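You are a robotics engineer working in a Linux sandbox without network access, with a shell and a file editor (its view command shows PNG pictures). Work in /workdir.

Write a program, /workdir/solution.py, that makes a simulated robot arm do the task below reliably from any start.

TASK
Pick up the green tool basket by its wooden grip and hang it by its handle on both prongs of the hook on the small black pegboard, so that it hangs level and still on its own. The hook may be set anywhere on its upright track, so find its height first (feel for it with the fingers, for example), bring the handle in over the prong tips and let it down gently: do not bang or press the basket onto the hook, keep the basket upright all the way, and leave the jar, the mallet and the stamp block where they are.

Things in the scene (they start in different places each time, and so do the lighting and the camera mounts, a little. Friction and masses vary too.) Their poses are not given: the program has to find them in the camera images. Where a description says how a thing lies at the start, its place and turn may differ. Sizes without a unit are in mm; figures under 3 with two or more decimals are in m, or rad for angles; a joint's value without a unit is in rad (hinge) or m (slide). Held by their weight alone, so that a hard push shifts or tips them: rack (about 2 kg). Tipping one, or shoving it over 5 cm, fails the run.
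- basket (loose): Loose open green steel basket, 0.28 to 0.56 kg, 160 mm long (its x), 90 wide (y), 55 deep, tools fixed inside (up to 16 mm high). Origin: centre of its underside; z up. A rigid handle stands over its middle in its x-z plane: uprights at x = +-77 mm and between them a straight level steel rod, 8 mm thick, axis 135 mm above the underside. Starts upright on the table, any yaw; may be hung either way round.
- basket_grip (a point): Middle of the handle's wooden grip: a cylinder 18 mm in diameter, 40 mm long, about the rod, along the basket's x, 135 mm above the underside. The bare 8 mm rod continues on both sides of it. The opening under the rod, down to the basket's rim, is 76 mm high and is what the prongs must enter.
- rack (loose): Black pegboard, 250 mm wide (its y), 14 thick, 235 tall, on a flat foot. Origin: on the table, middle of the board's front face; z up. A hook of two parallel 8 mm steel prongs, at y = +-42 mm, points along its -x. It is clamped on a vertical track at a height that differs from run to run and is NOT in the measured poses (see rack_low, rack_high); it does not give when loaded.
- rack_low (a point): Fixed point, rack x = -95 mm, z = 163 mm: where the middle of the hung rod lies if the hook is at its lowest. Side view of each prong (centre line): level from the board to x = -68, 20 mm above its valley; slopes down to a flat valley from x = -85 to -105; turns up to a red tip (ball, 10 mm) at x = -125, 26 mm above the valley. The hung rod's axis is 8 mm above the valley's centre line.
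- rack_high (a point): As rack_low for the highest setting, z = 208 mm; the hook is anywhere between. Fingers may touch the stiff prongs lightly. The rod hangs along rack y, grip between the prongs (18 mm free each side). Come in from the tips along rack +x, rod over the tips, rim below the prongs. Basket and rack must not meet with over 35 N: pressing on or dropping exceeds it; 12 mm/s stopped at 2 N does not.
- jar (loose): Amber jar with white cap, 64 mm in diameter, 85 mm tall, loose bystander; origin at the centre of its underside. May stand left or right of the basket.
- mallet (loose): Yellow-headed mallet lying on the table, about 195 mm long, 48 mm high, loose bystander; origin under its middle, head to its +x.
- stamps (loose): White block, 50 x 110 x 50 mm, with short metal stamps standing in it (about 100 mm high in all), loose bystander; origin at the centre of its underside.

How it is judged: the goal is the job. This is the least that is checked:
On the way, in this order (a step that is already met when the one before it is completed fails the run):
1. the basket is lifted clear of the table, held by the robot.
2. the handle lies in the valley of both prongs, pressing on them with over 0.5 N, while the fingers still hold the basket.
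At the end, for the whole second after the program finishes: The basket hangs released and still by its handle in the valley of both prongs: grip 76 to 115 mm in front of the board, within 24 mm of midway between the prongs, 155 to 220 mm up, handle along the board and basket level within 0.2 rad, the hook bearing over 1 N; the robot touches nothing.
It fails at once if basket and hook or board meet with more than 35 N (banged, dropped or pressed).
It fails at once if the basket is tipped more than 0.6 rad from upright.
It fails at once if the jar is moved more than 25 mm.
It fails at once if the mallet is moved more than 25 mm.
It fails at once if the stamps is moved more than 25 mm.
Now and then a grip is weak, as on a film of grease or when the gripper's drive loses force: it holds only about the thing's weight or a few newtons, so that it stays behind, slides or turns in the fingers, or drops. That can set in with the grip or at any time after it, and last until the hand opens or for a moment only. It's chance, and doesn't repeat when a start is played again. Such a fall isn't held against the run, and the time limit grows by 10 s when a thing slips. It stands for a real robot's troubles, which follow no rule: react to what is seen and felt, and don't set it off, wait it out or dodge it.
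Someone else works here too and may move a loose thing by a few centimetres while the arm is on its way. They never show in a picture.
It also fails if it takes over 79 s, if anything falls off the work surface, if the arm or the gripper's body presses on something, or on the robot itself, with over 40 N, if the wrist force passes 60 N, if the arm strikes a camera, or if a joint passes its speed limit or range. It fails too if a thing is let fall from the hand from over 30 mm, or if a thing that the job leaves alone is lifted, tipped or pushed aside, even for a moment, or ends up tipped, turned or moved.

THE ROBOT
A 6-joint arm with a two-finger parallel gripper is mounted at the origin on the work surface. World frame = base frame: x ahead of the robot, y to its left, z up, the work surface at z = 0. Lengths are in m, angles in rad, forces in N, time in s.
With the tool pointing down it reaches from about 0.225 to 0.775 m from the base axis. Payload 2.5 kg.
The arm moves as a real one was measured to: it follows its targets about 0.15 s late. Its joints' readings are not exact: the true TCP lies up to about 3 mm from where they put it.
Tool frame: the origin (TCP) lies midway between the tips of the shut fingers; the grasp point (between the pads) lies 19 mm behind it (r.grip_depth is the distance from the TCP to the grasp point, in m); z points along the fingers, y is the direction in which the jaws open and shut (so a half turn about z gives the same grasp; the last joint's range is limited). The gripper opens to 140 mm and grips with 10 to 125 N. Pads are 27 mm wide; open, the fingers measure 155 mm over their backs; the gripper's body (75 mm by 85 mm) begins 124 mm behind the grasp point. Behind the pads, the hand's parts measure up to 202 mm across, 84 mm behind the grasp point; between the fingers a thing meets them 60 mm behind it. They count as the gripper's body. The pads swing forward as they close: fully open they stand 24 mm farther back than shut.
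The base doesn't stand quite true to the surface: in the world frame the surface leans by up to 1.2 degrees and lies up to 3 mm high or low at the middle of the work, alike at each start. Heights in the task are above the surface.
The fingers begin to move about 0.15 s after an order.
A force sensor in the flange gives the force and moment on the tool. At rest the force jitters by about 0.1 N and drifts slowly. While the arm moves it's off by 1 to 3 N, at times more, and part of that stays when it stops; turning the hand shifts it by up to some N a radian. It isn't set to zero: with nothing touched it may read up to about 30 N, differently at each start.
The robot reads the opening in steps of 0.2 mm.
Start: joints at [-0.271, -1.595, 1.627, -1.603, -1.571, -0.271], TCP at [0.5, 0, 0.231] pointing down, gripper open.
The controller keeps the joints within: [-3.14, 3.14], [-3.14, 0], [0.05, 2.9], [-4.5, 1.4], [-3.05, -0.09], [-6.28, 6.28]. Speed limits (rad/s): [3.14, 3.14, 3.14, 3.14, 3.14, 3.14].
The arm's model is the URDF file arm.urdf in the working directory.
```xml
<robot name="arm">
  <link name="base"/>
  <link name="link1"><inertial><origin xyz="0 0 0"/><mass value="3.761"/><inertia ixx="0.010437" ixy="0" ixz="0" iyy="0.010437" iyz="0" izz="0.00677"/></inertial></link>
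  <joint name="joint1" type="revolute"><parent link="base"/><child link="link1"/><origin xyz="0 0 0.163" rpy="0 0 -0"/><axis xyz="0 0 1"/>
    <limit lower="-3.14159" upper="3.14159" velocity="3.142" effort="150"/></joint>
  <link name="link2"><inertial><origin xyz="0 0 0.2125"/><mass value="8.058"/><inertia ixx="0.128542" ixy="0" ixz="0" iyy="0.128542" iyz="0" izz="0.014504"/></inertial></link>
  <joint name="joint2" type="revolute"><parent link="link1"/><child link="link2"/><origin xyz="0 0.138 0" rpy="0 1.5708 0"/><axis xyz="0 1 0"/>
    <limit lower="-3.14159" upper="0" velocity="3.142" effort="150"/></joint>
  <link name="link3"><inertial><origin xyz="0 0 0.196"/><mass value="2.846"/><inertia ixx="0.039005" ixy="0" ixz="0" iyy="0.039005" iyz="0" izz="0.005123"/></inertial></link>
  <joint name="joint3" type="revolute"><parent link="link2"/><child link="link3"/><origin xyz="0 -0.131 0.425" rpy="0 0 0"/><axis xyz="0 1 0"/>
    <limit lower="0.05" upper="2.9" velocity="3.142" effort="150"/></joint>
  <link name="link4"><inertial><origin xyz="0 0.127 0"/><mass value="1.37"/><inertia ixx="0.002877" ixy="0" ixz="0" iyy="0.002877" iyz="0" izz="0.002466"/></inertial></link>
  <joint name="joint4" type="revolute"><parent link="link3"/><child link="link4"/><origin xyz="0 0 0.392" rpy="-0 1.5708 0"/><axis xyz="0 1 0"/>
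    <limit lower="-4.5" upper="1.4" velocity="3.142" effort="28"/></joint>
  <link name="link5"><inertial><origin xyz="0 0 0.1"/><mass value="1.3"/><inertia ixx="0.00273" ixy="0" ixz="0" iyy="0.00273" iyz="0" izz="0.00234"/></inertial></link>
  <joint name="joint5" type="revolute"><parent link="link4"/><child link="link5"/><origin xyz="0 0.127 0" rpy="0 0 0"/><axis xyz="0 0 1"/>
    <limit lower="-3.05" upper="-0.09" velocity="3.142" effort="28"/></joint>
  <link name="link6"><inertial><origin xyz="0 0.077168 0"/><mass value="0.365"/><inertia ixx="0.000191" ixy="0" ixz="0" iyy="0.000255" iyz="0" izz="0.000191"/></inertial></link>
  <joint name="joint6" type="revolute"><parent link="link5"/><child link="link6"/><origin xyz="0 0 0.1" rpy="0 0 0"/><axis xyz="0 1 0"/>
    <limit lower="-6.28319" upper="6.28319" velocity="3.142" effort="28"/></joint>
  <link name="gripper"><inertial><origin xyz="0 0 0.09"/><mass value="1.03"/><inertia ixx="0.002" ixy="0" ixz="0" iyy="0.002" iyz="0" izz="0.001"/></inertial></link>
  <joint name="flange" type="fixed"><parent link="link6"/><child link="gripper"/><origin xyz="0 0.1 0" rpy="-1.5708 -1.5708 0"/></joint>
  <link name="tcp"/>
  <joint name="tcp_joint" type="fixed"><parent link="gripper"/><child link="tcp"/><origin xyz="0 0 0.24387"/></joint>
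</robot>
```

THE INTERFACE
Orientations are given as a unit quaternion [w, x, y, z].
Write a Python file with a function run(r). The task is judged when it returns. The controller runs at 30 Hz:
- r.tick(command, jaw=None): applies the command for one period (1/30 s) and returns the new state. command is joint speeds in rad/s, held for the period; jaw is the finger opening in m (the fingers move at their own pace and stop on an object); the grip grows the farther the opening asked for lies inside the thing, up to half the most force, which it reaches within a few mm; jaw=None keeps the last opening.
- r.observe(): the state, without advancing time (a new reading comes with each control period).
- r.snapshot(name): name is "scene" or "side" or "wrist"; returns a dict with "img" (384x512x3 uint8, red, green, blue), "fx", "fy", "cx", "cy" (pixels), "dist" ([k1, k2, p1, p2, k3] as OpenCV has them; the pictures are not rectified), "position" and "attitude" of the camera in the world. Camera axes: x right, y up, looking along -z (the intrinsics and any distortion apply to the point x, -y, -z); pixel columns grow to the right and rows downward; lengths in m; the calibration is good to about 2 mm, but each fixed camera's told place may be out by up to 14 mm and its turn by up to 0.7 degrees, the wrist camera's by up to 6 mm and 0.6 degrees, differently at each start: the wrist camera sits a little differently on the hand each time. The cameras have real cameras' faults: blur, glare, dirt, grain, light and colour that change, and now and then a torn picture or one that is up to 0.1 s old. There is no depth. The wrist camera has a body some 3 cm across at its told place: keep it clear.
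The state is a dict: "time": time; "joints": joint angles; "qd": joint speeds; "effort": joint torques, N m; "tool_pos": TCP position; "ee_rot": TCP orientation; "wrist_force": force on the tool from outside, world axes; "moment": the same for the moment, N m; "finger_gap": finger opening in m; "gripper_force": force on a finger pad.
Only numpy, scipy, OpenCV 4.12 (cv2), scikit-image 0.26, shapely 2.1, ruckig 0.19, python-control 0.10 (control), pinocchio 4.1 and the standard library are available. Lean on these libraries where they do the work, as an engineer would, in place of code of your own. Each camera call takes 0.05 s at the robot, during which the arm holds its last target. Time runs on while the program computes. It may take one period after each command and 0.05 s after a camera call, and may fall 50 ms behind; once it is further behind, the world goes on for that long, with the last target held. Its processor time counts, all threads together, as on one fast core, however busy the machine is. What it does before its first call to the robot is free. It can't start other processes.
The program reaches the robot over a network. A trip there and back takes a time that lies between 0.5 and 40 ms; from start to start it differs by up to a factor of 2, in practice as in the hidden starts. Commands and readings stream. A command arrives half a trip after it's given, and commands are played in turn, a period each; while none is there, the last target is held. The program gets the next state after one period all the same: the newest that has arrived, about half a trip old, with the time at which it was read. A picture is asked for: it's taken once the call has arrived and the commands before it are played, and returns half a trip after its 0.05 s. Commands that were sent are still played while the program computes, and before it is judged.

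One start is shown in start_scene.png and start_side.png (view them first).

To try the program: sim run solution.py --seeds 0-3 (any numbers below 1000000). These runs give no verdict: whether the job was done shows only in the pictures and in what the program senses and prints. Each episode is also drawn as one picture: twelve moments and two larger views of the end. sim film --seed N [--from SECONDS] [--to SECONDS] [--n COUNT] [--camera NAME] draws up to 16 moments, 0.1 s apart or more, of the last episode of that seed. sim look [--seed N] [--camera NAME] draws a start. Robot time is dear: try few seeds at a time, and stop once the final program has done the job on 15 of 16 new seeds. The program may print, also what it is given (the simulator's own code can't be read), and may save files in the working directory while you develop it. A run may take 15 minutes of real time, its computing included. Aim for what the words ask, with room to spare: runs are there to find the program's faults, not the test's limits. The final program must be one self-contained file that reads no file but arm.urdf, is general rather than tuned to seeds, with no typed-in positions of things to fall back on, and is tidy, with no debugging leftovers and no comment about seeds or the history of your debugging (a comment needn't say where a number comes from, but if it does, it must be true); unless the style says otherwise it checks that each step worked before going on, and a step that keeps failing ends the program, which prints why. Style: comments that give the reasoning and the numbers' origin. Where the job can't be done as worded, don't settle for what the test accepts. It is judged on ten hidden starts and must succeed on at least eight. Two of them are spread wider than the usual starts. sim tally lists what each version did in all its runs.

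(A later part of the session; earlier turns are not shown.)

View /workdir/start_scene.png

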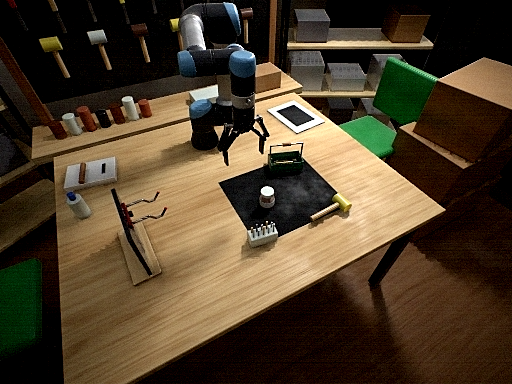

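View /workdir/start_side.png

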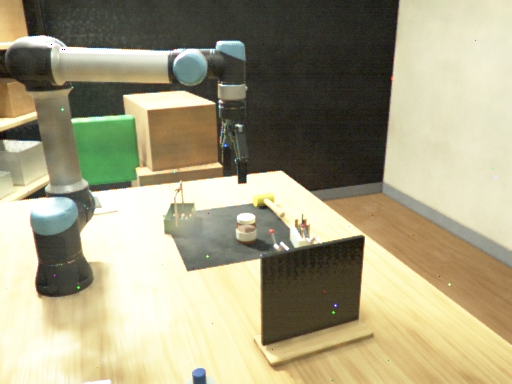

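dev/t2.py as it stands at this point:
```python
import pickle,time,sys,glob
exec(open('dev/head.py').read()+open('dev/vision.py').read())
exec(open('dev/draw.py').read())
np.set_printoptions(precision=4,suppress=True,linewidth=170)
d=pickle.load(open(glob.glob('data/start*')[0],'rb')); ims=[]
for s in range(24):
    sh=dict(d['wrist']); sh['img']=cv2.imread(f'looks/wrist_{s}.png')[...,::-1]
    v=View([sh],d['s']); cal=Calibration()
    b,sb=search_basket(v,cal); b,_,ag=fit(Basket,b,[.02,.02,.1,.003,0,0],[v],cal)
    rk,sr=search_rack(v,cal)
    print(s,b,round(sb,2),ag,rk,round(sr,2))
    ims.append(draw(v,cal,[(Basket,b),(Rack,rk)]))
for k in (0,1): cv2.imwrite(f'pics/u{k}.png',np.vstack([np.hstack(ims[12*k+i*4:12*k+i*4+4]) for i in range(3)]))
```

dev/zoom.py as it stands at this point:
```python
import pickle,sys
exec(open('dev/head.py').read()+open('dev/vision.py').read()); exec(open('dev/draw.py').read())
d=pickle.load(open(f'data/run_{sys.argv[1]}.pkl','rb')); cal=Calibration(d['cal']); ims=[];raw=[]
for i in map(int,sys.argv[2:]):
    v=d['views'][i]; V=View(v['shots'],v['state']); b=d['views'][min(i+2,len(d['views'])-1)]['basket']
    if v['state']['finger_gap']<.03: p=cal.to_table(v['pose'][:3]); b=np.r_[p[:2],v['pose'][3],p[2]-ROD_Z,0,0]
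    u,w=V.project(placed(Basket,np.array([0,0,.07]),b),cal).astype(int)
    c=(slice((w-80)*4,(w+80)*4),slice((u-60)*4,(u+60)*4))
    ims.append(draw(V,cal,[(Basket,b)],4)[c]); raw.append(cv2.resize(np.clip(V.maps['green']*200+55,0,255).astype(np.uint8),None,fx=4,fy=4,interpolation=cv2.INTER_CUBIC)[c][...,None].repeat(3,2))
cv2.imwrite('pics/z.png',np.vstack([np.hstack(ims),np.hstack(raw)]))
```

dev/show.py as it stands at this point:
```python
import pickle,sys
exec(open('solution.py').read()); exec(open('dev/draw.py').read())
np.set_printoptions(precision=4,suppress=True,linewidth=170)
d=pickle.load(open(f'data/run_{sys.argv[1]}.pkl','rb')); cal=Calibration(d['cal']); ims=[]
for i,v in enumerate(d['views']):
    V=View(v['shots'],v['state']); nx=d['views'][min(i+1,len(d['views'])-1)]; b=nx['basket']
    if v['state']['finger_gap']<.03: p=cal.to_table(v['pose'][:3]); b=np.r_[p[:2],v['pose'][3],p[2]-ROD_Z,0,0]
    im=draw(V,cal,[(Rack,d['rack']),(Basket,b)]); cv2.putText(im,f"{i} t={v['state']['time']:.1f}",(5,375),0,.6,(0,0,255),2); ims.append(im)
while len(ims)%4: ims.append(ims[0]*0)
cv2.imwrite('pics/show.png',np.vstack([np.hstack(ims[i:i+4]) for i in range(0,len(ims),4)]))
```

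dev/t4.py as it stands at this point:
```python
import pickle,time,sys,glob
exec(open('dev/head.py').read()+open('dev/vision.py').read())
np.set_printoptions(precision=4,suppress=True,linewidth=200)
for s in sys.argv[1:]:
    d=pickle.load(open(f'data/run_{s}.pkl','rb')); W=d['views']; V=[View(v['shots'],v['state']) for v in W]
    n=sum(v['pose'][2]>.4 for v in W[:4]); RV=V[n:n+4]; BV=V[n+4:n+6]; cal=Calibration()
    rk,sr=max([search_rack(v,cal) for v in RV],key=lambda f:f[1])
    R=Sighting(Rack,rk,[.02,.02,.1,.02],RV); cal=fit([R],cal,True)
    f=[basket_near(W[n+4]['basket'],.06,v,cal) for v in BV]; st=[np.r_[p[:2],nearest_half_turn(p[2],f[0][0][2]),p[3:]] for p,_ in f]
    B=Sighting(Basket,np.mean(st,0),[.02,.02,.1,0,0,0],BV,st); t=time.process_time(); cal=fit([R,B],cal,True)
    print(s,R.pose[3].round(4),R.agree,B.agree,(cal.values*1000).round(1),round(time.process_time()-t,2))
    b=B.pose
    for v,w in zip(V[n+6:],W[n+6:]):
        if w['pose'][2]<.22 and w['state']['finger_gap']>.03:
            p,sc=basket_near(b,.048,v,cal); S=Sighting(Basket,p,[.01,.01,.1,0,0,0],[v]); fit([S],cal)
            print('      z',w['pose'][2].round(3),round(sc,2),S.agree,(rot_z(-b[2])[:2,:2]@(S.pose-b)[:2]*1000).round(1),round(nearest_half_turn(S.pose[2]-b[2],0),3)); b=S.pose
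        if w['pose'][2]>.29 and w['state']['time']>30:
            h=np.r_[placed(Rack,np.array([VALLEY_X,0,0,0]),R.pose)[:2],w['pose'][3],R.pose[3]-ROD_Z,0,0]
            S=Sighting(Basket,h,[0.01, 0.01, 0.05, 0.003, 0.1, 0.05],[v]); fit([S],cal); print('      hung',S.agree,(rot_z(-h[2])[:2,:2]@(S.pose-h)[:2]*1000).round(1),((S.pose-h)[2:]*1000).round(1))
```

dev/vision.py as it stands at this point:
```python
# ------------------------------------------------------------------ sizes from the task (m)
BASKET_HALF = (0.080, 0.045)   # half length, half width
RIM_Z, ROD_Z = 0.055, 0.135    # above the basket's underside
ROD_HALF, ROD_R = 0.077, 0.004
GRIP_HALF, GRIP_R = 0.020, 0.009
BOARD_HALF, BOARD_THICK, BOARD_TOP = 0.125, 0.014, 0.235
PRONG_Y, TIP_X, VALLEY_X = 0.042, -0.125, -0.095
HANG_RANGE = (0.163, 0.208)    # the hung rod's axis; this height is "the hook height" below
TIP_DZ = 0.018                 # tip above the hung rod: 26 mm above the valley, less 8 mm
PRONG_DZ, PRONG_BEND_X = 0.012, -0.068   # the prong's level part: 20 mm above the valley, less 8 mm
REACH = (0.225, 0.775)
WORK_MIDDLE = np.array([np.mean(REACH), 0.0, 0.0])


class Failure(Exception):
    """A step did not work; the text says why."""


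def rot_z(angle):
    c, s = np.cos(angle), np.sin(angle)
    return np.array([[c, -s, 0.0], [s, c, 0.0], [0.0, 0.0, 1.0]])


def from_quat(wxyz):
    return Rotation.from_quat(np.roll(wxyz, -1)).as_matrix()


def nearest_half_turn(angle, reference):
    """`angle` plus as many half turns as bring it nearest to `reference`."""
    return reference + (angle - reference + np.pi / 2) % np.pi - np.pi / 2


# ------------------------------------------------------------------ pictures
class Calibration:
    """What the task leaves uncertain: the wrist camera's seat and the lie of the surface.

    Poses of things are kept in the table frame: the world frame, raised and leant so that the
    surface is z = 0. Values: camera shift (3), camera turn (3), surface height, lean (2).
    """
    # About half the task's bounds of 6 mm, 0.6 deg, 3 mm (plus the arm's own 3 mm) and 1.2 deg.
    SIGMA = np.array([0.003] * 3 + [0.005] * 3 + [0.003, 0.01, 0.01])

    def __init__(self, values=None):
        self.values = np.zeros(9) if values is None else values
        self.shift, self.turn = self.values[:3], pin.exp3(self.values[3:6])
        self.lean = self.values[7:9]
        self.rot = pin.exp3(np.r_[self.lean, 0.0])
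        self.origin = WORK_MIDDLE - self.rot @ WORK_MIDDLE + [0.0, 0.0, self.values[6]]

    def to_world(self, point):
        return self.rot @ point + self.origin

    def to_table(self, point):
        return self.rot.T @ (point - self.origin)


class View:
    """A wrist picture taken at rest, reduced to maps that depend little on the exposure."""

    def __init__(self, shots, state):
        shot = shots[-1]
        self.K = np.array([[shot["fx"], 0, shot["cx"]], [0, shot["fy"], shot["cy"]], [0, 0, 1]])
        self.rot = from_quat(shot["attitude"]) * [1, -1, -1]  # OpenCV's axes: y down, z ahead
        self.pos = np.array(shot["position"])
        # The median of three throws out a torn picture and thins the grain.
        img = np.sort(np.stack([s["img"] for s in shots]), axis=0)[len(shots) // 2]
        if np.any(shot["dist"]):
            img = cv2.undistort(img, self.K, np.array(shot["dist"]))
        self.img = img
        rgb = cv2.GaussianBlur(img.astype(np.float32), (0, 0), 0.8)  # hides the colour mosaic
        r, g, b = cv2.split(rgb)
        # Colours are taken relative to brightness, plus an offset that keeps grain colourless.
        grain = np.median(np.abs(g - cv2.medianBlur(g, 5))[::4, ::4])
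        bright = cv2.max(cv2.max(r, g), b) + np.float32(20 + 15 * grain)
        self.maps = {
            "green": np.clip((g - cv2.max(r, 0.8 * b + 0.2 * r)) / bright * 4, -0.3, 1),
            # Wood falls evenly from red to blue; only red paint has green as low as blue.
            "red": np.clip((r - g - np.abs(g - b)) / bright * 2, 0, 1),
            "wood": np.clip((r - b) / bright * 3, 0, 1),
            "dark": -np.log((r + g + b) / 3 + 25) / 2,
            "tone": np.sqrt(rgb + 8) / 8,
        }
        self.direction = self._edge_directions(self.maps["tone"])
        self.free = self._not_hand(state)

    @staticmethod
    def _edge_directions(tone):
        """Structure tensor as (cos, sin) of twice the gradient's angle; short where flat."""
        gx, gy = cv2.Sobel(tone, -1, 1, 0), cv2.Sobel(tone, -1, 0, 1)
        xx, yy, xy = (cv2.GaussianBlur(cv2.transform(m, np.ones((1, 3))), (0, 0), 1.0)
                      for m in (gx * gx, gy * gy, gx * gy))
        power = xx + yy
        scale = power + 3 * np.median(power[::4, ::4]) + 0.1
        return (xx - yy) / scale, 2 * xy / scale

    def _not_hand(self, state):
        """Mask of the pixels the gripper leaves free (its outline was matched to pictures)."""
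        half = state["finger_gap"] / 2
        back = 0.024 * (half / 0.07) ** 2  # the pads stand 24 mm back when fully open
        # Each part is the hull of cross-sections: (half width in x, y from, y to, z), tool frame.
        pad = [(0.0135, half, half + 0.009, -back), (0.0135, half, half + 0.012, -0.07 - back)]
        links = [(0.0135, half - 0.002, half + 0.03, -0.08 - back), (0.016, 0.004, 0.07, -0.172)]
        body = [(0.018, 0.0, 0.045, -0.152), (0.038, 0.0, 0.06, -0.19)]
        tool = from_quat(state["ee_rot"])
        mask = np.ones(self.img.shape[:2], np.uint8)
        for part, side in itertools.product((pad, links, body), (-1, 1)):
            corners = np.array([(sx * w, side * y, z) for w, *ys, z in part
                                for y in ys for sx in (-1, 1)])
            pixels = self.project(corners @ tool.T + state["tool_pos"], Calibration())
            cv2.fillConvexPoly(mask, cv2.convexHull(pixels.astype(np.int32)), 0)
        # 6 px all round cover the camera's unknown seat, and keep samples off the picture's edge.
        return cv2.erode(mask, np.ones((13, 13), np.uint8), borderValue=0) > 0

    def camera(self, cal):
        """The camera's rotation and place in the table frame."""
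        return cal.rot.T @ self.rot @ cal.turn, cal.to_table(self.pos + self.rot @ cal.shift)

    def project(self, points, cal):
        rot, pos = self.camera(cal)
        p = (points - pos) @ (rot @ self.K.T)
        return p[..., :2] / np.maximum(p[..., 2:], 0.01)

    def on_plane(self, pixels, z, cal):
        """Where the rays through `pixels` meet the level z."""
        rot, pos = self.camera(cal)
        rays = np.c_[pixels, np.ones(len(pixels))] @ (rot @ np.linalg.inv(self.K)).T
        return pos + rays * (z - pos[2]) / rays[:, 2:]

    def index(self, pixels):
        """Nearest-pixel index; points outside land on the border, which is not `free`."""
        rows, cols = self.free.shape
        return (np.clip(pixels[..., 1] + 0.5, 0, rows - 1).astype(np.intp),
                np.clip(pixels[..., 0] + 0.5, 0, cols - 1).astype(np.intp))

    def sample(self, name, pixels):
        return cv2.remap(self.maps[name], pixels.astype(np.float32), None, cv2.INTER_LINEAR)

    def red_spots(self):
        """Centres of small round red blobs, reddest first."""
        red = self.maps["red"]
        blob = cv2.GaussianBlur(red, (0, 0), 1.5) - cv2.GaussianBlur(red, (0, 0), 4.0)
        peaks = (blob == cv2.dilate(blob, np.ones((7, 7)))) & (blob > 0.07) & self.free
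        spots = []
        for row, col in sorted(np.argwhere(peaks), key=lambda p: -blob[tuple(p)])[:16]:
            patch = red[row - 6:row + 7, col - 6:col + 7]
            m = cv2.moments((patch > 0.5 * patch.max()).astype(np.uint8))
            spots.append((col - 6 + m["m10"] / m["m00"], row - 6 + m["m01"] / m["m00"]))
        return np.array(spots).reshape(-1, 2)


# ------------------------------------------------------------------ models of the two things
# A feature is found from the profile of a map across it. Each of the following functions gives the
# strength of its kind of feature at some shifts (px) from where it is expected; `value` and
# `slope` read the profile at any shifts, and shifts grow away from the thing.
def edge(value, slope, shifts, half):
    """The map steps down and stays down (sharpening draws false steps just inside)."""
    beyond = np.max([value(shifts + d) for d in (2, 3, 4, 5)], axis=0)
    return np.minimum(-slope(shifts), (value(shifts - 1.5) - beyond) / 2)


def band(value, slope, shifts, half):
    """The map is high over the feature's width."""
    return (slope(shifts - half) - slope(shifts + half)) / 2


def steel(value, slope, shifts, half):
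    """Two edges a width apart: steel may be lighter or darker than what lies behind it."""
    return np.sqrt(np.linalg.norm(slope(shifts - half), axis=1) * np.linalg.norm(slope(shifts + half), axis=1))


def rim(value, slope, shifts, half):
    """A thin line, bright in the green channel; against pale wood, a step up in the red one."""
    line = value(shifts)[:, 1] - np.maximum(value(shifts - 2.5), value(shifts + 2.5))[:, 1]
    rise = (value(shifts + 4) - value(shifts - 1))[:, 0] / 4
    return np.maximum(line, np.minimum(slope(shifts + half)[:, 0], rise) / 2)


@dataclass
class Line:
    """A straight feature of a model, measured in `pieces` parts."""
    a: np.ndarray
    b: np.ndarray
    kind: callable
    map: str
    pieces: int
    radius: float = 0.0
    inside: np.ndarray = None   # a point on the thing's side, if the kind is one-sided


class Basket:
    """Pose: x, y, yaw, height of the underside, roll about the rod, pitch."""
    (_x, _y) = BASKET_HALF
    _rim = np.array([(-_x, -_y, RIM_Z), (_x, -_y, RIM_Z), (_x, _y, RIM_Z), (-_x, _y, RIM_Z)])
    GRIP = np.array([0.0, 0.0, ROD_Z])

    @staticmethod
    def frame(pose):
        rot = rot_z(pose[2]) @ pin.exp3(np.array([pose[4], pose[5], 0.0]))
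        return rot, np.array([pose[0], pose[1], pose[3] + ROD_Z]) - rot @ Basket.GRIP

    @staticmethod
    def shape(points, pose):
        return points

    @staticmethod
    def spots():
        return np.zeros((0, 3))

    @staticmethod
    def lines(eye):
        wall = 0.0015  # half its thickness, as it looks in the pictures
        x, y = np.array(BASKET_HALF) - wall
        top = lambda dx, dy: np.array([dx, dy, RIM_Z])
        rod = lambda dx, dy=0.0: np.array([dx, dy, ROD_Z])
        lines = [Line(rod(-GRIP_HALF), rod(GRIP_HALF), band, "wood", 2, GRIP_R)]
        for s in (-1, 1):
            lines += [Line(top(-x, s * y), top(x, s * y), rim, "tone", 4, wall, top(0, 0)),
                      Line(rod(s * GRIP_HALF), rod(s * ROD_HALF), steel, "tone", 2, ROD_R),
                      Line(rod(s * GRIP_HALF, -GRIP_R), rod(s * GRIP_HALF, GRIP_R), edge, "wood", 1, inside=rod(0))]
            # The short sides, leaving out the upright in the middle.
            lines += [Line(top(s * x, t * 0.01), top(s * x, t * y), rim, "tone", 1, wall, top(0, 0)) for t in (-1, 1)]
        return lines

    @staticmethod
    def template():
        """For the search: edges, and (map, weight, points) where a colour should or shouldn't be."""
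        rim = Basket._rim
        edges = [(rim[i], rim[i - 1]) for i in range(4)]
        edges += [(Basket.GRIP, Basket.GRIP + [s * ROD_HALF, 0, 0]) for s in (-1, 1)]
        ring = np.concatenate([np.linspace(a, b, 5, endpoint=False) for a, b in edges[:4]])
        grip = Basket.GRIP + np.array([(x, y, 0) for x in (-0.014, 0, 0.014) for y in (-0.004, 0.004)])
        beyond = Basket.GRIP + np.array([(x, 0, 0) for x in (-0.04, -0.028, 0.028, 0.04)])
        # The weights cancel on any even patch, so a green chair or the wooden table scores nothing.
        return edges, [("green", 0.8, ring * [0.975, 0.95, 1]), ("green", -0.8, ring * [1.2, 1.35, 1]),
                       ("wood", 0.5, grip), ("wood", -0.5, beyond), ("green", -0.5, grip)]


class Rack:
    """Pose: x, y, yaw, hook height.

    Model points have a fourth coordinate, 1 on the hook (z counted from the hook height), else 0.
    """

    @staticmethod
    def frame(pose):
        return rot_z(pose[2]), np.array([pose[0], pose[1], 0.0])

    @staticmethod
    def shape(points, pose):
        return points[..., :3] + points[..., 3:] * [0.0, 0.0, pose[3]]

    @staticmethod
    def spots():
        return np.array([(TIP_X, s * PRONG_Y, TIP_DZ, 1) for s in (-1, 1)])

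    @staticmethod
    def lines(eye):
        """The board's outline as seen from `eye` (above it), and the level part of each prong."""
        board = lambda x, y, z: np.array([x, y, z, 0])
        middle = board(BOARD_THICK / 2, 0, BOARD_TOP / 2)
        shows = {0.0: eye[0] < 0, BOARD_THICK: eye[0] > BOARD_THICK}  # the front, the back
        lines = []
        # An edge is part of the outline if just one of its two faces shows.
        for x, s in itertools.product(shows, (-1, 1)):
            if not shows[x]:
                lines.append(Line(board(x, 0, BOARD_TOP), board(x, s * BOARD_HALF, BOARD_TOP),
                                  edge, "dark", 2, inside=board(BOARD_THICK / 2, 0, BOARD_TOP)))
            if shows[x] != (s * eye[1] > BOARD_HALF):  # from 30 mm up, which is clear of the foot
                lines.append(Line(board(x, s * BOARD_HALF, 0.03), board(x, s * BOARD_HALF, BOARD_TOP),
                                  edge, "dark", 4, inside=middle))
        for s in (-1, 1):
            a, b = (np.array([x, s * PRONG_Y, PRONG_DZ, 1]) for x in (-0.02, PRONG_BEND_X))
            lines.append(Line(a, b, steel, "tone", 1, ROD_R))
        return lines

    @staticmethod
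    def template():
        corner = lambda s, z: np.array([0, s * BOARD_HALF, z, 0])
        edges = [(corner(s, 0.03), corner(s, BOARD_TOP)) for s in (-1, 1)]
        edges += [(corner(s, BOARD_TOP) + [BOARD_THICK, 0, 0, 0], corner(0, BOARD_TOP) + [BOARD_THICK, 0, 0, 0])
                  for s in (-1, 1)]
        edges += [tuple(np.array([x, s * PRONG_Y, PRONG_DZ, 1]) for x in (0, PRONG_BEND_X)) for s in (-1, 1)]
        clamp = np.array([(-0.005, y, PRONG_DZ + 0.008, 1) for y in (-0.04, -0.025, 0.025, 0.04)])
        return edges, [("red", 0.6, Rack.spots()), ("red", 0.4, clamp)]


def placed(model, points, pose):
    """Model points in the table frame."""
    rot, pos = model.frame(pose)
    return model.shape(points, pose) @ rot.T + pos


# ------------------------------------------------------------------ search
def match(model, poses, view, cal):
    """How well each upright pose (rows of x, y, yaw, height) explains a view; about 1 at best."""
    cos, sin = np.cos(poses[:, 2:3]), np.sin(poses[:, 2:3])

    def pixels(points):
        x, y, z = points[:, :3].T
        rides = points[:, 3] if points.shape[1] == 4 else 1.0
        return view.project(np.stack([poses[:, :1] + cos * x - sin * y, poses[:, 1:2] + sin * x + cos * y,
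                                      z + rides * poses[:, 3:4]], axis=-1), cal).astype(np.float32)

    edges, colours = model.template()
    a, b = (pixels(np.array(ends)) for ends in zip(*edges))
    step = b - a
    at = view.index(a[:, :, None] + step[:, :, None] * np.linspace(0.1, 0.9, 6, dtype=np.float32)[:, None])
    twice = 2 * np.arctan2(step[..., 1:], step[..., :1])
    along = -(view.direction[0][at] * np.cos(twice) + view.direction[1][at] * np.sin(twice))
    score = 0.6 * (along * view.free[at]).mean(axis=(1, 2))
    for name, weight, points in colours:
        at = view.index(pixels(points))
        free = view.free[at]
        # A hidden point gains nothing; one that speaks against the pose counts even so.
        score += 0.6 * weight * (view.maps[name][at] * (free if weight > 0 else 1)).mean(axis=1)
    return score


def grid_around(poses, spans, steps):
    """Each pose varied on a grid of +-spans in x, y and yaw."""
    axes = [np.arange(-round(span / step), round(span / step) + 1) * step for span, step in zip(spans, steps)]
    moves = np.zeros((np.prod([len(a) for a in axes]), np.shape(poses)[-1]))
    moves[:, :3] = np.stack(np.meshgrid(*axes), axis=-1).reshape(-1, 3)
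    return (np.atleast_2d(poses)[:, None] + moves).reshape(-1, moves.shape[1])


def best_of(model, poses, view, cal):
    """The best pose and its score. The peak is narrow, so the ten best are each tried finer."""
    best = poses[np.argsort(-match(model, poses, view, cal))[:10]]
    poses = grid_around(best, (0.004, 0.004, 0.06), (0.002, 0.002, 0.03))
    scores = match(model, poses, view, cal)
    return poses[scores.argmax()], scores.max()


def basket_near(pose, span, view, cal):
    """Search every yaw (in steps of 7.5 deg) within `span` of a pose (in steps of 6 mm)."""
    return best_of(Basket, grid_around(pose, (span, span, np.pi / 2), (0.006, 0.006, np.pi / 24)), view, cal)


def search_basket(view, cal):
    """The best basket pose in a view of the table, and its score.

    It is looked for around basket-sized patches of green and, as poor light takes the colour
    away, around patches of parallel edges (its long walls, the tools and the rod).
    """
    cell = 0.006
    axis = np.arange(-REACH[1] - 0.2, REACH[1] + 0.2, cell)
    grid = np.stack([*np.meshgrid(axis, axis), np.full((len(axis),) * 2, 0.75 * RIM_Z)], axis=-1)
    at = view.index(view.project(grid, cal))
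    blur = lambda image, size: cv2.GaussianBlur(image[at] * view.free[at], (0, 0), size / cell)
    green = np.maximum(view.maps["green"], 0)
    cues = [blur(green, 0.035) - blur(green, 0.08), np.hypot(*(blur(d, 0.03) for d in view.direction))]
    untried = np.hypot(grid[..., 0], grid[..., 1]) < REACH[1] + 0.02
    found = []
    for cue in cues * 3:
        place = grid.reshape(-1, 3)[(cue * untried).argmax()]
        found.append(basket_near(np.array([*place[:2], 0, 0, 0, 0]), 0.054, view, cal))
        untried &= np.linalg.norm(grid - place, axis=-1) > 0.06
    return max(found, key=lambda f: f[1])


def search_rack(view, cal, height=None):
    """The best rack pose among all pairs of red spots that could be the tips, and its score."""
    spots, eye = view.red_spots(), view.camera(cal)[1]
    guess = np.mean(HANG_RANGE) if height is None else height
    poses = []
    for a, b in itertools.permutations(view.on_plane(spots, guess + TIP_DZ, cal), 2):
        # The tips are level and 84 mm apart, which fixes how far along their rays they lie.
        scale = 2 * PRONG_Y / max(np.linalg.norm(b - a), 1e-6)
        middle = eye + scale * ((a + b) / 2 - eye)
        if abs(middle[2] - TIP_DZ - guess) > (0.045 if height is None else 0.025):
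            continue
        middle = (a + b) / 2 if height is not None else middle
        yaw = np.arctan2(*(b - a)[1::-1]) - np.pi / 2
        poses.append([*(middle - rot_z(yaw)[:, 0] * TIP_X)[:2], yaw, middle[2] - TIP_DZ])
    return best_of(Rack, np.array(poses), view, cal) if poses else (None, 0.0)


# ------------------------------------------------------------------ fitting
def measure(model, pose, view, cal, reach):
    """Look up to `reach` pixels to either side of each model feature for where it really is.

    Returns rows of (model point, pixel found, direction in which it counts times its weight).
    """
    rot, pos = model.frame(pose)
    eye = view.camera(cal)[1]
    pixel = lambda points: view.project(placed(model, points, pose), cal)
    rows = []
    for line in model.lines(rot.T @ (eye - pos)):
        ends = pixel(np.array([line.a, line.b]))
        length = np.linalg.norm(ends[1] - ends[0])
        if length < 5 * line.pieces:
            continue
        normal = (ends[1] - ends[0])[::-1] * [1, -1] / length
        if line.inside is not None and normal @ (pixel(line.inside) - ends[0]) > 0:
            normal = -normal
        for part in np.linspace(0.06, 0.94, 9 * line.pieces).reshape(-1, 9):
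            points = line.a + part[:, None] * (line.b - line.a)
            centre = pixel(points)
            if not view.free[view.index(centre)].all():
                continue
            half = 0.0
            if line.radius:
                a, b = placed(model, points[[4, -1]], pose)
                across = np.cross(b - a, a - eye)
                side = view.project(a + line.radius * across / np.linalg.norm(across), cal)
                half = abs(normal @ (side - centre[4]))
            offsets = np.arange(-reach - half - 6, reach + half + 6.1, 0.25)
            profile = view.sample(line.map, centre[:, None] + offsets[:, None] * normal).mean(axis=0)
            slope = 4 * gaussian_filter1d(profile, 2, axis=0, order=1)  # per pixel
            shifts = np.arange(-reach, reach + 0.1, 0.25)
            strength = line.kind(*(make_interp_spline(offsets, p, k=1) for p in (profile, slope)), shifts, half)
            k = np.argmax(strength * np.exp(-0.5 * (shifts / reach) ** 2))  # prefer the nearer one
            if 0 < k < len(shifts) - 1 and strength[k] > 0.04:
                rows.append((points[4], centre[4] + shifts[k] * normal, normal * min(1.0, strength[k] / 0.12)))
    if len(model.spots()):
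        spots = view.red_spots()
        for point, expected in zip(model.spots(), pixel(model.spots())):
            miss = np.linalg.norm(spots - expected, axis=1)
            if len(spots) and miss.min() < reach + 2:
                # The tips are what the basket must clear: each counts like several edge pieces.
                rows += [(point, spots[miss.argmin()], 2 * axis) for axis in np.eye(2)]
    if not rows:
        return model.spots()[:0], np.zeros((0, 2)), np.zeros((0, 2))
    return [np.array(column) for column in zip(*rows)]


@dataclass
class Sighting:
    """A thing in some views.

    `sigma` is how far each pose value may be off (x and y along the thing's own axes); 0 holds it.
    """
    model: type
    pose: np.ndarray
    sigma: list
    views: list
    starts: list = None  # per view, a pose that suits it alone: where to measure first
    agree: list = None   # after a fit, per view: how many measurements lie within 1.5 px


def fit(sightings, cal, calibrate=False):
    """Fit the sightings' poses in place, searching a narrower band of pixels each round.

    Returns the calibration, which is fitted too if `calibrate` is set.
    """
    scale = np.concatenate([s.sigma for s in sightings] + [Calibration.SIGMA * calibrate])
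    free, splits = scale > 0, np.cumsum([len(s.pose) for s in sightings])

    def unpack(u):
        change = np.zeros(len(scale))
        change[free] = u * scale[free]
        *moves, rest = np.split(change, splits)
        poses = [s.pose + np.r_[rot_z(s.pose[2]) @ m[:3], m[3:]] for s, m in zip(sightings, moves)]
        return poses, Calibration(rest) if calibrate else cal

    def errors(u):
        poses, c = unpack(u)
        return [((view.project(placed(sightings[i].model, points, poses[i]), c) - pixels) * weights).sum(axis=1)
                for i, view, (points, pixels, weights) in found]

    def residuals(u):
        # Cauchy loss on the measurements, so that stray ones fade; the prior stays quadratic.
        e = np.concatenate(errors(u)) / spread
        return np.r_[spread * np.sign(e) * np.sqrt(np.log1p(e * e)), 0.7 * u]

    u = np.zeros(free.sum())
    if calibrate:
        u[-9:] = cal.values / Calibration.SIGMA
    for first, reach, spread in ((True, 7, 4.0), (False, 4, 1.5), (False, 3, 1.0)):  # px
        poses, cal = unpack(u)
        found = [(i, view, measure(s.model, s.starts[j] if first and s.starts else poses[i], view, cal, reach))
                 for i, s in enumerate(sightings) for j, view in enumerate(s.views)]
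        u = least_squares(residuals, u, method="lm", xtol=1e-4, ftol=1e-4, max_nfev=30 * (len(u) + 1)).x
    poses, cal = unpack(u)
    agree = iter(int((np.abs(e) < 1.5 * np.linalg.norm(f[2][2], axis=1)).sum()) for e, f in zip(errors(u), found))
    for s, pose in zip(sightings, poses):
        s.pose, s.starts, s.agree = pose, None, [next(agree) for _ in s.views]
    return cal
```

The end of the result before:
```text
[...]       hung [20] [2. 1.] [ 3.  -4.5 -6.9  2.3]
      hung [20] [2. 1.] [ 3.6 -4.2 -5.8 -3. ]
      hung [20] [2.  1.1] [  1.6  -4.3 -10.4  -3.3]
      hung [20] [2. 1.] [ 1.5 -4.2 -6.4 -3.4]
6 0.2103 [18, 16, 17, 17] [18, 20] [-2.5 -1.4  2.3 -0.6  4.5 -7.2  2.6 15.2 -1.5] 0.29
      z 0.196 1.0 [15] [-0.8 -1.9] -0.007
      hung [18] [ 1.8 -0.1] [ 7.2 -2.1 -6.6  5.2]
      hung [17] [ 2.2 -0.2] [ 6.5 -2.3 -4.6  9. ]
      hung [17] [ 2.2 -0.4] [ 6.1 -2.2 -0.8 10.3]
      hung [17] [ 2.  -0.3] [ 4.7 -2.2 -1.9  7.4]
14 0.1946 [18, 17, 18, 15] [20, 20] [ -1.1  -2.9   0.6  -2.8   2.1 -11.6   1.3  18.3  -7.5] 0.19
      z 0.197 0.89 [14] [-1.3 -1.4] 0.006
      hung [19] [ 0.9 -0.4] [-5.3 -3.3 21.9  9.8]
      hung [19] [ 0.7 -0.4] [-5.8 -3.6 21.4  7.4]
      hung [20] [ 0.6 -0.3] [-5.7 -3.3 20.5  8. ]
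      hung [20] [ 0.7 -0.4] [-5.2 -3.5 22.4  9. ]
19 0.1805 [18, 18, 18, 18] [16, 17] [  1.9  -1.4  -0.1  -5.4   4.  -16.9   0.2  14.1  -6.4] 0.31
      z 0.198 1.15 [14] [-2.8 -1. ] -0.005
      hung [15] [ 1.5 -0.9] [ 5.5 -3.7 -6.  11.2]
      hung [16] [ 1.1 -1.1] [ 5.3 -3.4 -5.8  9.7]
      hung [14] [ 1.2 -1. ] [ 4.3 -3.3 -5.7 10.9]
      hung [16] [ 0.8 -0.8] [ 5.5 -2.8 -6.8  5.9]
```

```bash
cd /workdir; cat > dev/t5.py <<'E'
import pickle,time,sys,glob
exec(open('dev/head.py').read()+open('dev/vision.py').read()); exec(open('dev/draw.py').read())
np.set_printoptions(precision=4,suppress=True,linewidth=200)
s=sys.argv[1]
d=pickle.load(open(f'data/run_{s}.pkl','rb')); W=d['views']; V=[View(v['shots'],v['state']) for v in W]
n=sum(v['pose'][2]>.4 for v in W[:4]); RV=V[n:n+4]; BV=V[n+4:n+6]; cal=Calibration()
rk,sr=max([search_rack(v,cal) for v in RV],key=lambda f:f[1])
R=Sighting(Rack,rk,[.02,.02,.1,.02],RV); cal=fit([R],cal,True); print(cal.values*1000)
f=[basket_near(W[n+4]['basket'],.06,v,cal) for v in BV]; print(f); st=[np.r_[p[:2],nearest_half_turn(p[2],f[0][0][2]),p[3:]] for p,_ in f]
def crop(v,c,b):
    u,w=v.project(placed(Basket,np.array([0,0,.07]),b),c).astype(int)
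    return draw(v,c,[(Basket,b)],4)[(w-80)*4:(w+80)*4,(u-60)*4:(u+60)*4]
ims=[crop(v,cal,p) for v,p in zip(BV,st)]
for dz in np.arange(-.02,.031,.005):
    P=grid_around(np.mean(st,0)+[0,0,0,dz,0,0],(.012,.012,.06),(.002,.002,.03)); print(round(dz,3),sum(match(Basket,P,v,cal) for v in BV).max())
B=Sighting(Basket,np.mean(st,0),[.02,.02,.1,0,0,0],BV,st); cal=fit([R,B],cal,True)
cv2.imwrite('pics/z.png',np.hstack(ims+[crop(v,cal,B.pose) for v in BV]))
E
OMP_NUM_THREADS=1 python3 dev/t5.py 23
```

View /workdir/pics/z.png

```text
[ -1.7107  -0.8045  -0.4992   3.0342   1.454  -15.7303  -0.3011  -7.7425  -2.5618]
[(array([ 0.583 ,  0.243 , -1.1781,  0.    ,  0.    ,  0.    ]), np.float32(0.9184974)), (array([ 0.587 ,  0.241 , -1.1481,  0.    ,  0.    ,  0.    ]), np.float32(0.87159884))]
-0.02 1.6426861
-0.015 1.5853708
-0.01 1.6752663
-0.005 1.6970775
0.0 1.637742
0.005 1.6131592
0.01 1.6770582
0.015 1.6051756
0.02 1.4456141
0.025 1.4632136
0.03 1.2961423
```

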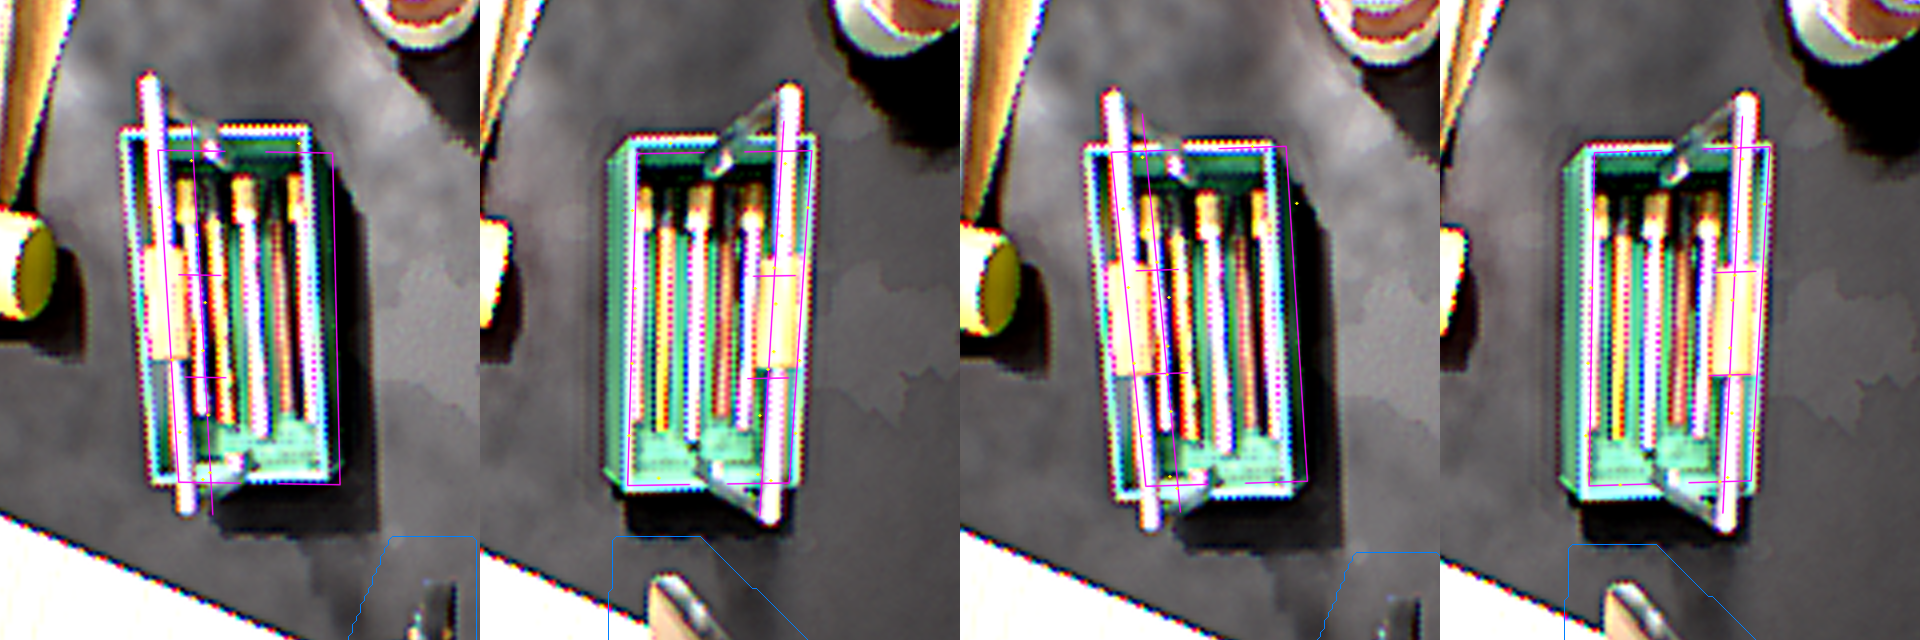

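```bash
cd /workdir; python3 - <<'E'
s=open('dev/vision.py').read()
def rep(a,b):
    global s
    assert s.count(a)==1,a
    s=s.replace(a,b)
rep('''    # About half the task's bounds of 6 mm, 0.6 deg, 3 mm (plus the arm's own 3 mm) and 1.2 deg.
    SIGMA = np.array([0.003] * 3 + [0.005] * 3 + [0.003, 0.01, 0.01])

    def __init__(self, values=None):
        self.values = np.zeros(9) if values is None else values
''','''    # The surface lies alike at each start; its prior is what this same fit finds in good light.
    PRIOR = np.array([0.0] * 6 + [0.0015, 0.018, -0.004])
    # Camera and height: about half the task's bounds of 6 mm, 0.6 deg and 3 mm (plus the arm's
    # own 3 mm). Lean: the scatter of that fit.
    SIGMA = np.array([0.003] * 3 + [0.005] * 3 + [0.003, 0.004, 0.004])

    def __init__(self, values=PRIOR):
        self.values = values
''')
rep("Calibration(rest) if calibrate","Calibration(Calibration.PRIOR + rest) if calibrate")
rep("u[-9:] = cal.values / Calibration.SIGMA","u[-9:] = (cal.values - Calibration.PRIOR) / Calibration.SIGMA")
rep("pixels = self.project(corners @ tool.T + state[\"tool_pos\"], Calibration())","pixels = self.project(corners @ tool.T + state[\"tool_pos\"], Calibration(np.zeros(9)))")
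rep('''        self.direction = self._edge''','''        light = self.maps["tone"][..., 1]
        self.maps["ridge"] = np.clip(3 * (light - cv2.morphologyEx(light, cv2.MORPH_OPEN, np.ones((5, 5)))), 0, 1)
        self.direction = self._edge''')
a=s.index("        beyond = Basket.GRIP"); b=s.index("class Rack")
s=s[:a]+'''        around = Basket.GRIP + np.array([(x, 0, 0) for x in (-0.04, -0.028, 0.028, 0.04)]
                                        + [(x, y, 0) for x in (-0.01, 0.01) for y in (-0.015, 0.015)])
        on_rim, outside = ring * [0.98, 0.965, 1], ring * [1.2, 1.35, 1]
        # The weights cancel on any even patch, so a green chair or the wooden table scores nothing.
        # Glare turns the rim white, but it is then still a thin bright ridge.
        return edges, [("green", 0.6, on_rim), ("green", -0.6, outside),
                       ("ridge", 0.5, on_rim), ("ridge", -0.5, outside),
                       ("wood", 0.6, grip), ("wood", -0.6, around), ("green", -0.5, grip)]


'''+s[b:]
open('dev/vision.py','w').write(s)
E
export OMP_NUM_THREADS=1; python3 dev/t4.py 0 23 17 20 1 2 6 14 19 | grep -v hung; python3 dev/t2.py | cut -c1-66;  python3 - <<'E'
import pickle,glob
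exec(open('dev/head.py').read()+open('dev/vision.py').read())
np.set_printoptions(precision=3,suppress=True,linewidth=200)
for f in sorted(glob.glob('data/run_*')):
    W=pickle.load(open(f,'rb'))['views']; v=View(W[0]['shots'],W[0]['state']); print(f,*search_basket(v,Calibration()),*search_rack(v,Calibration()))
E
```

```text
0 0.2012 [18, 11, 13, 18] [20, 19] [-2.4 -2.4  0.2  3.1  5.5 -5.4  2.3 23.5 -6. ] 0.28
      z 0.191 0.71 [15] [ 0. -1.] -0.005
      z 0.137 0.59 [10] [-0.4 -0.3] 0.002
23 0.1937 [16, 13, 16, 17] [19, 15] [ -1.1  -2.9   2.3  -1.9   0.2 -15.4   4.5  23.4  -4.1] 0.3
      z 0.191 0.77 [11] [-5.9 16.6] -0.01
      z 0.191 0.88 [14] [-1.   8.4] 0.004
      z 0.191 0.84 [10] [0.6 0.3] -0.006
      z 0.137 0.84 [11] [ 0.3 -0.3] 0.015
17 0.175 [18, 18, 16, 18] [17, 17] [  1.    1.5   2.8  -5.7  -1.7 -17.4   3.9  21.1  -4.2] 0.3
      z 0.196 1.11 [16] [-0.7  0.3] 0.005
      z 0.142 1.02 [10] [ 0.5 -1.6] -0.014
20 0.1849 [18, 17, 17, 18] [20, 17] [ 0.2 -1.5  1.1 -1.5  0.8 -9.   2.9 24.  -5.3] 0.31
      z 0.201 1.15 [12] [-20.2 -14.5] 0.007
      z 0.202 1.16 [15] [-1.7 -0.4] -0.007
      z 0.147 1.0 [10] [ 0.9 -0.5] 0.006
1 0.1798 [18, 14, 18, 18] [20, 20] [ 2.4 -3.4  0.1 -3.   5.6 -6.5  2.3 18.9 -4.2] 0.31
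      z 0.195 1.24 [14] [-0.3 -0.7] -0.002
2 0.1919 [18, 16, 18, 18] [20, 18] [ -2.   -4.5  -1.   -2.5   0.4 -14.9   1.6  18.9  -2.5] 0.29
      z 0.196 1.14 [16] [17.6  2.4] -0.006
      z 0.195 1.07 [12] [-0.3 -0.5] 0.021
6 0.2105 [18, 16, 17, 17] [18, 20] [-2.1 -1.1  1.7 -0.3  3.4 -7.8  3.4 17.3 -3.2] 0.23
      z 0.196 1.08 [15] [-0.5 -1.9] -0.006
14 0.1947 [17, 17, 18, 15] [20, 19] [ -0.8  -2.9  -0.2  -3.4   1.4 -11.8   2.   19.1  -6.3] 0.34
      z 0.197 1.01 [14] [-1.3 -1.4] 0.007
19 0.1805 [18, 18, 18, 18] [14, 18] [  2.   -1.4  -0.5  -5.9   3.4 -17.    1.3  16.3  -5. ] 0.26
      z 0.198 1.11 [14] [-2.3 -0.8] -0.003
data/run_0.pkl [0.679 0.183 1.571 0.    0.    0.   ] 1.1953156 [ 0.566 -0.324 -1.875  0.193] 0.80922735
data/run_1.pkl [0.471 0.275 1.238 0.    0.    0.   ] 1.3708764 [ 0.624 -0.318 -1.312  0.184] 0.6990959
data/run_14.pkl [0.443 0.413 0.987 0.    0.    0.   ] 1.2058526 [ 0.437 -0.264 -1.368  0.183] 1.1073731
data/run_17.pkl [0.445 0.217 0.453 0.    0.    0.   ] 1.1817956 [ 0.485 -0.265 -3.077  0.199] 0.48298222
data/run_19.pkl [0.561 0.449 1.249 0.    0.    0.   ] 1.2423974 [ 0.543 -0.323 -1.833  0.181] 0.86385477
data/run_2.pkl [ 0.529  0.355 -0.714  0.     0.     0.   ] 0.9719309 [ 0.394 -0.427 -1.851  0.2  ] 0.5529393
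data/run_20.pkl [ 0.463  0.417 -1.238  0.     0.     0.   ] 1.1698998 [ 0.411 -0.379 -1.545  0.189] 0.9555956
data/run_23.pkl [ 0.593  0.237 -1.148  0.     0.     0.   ] 1.192974 [ 0.6   -0.276 -1.825  0.186] 1.0108817
data/run_6.pkl [0.461 0.297 0.03  0.    0.    0.   ] 1.0039358 [ 0.504 -0.272 -1.645  0.218] 1.0317974
Traceback (most recent call last):
  File "/workdir/dev/t2.py", line 9, in <module>
    b,sb=search_basket(v,cal); b,_,ag=fit(Basket,b,[.02,.02,.1,.003,0,0],[v],cal)
                                      ~~~^^^^^^^^^^^^^^^^^^^^^^^^^^^^^^^^^^^^^^^^
TypeError: fit() takes from 2 to 3 positional arguments but 5 were given
```

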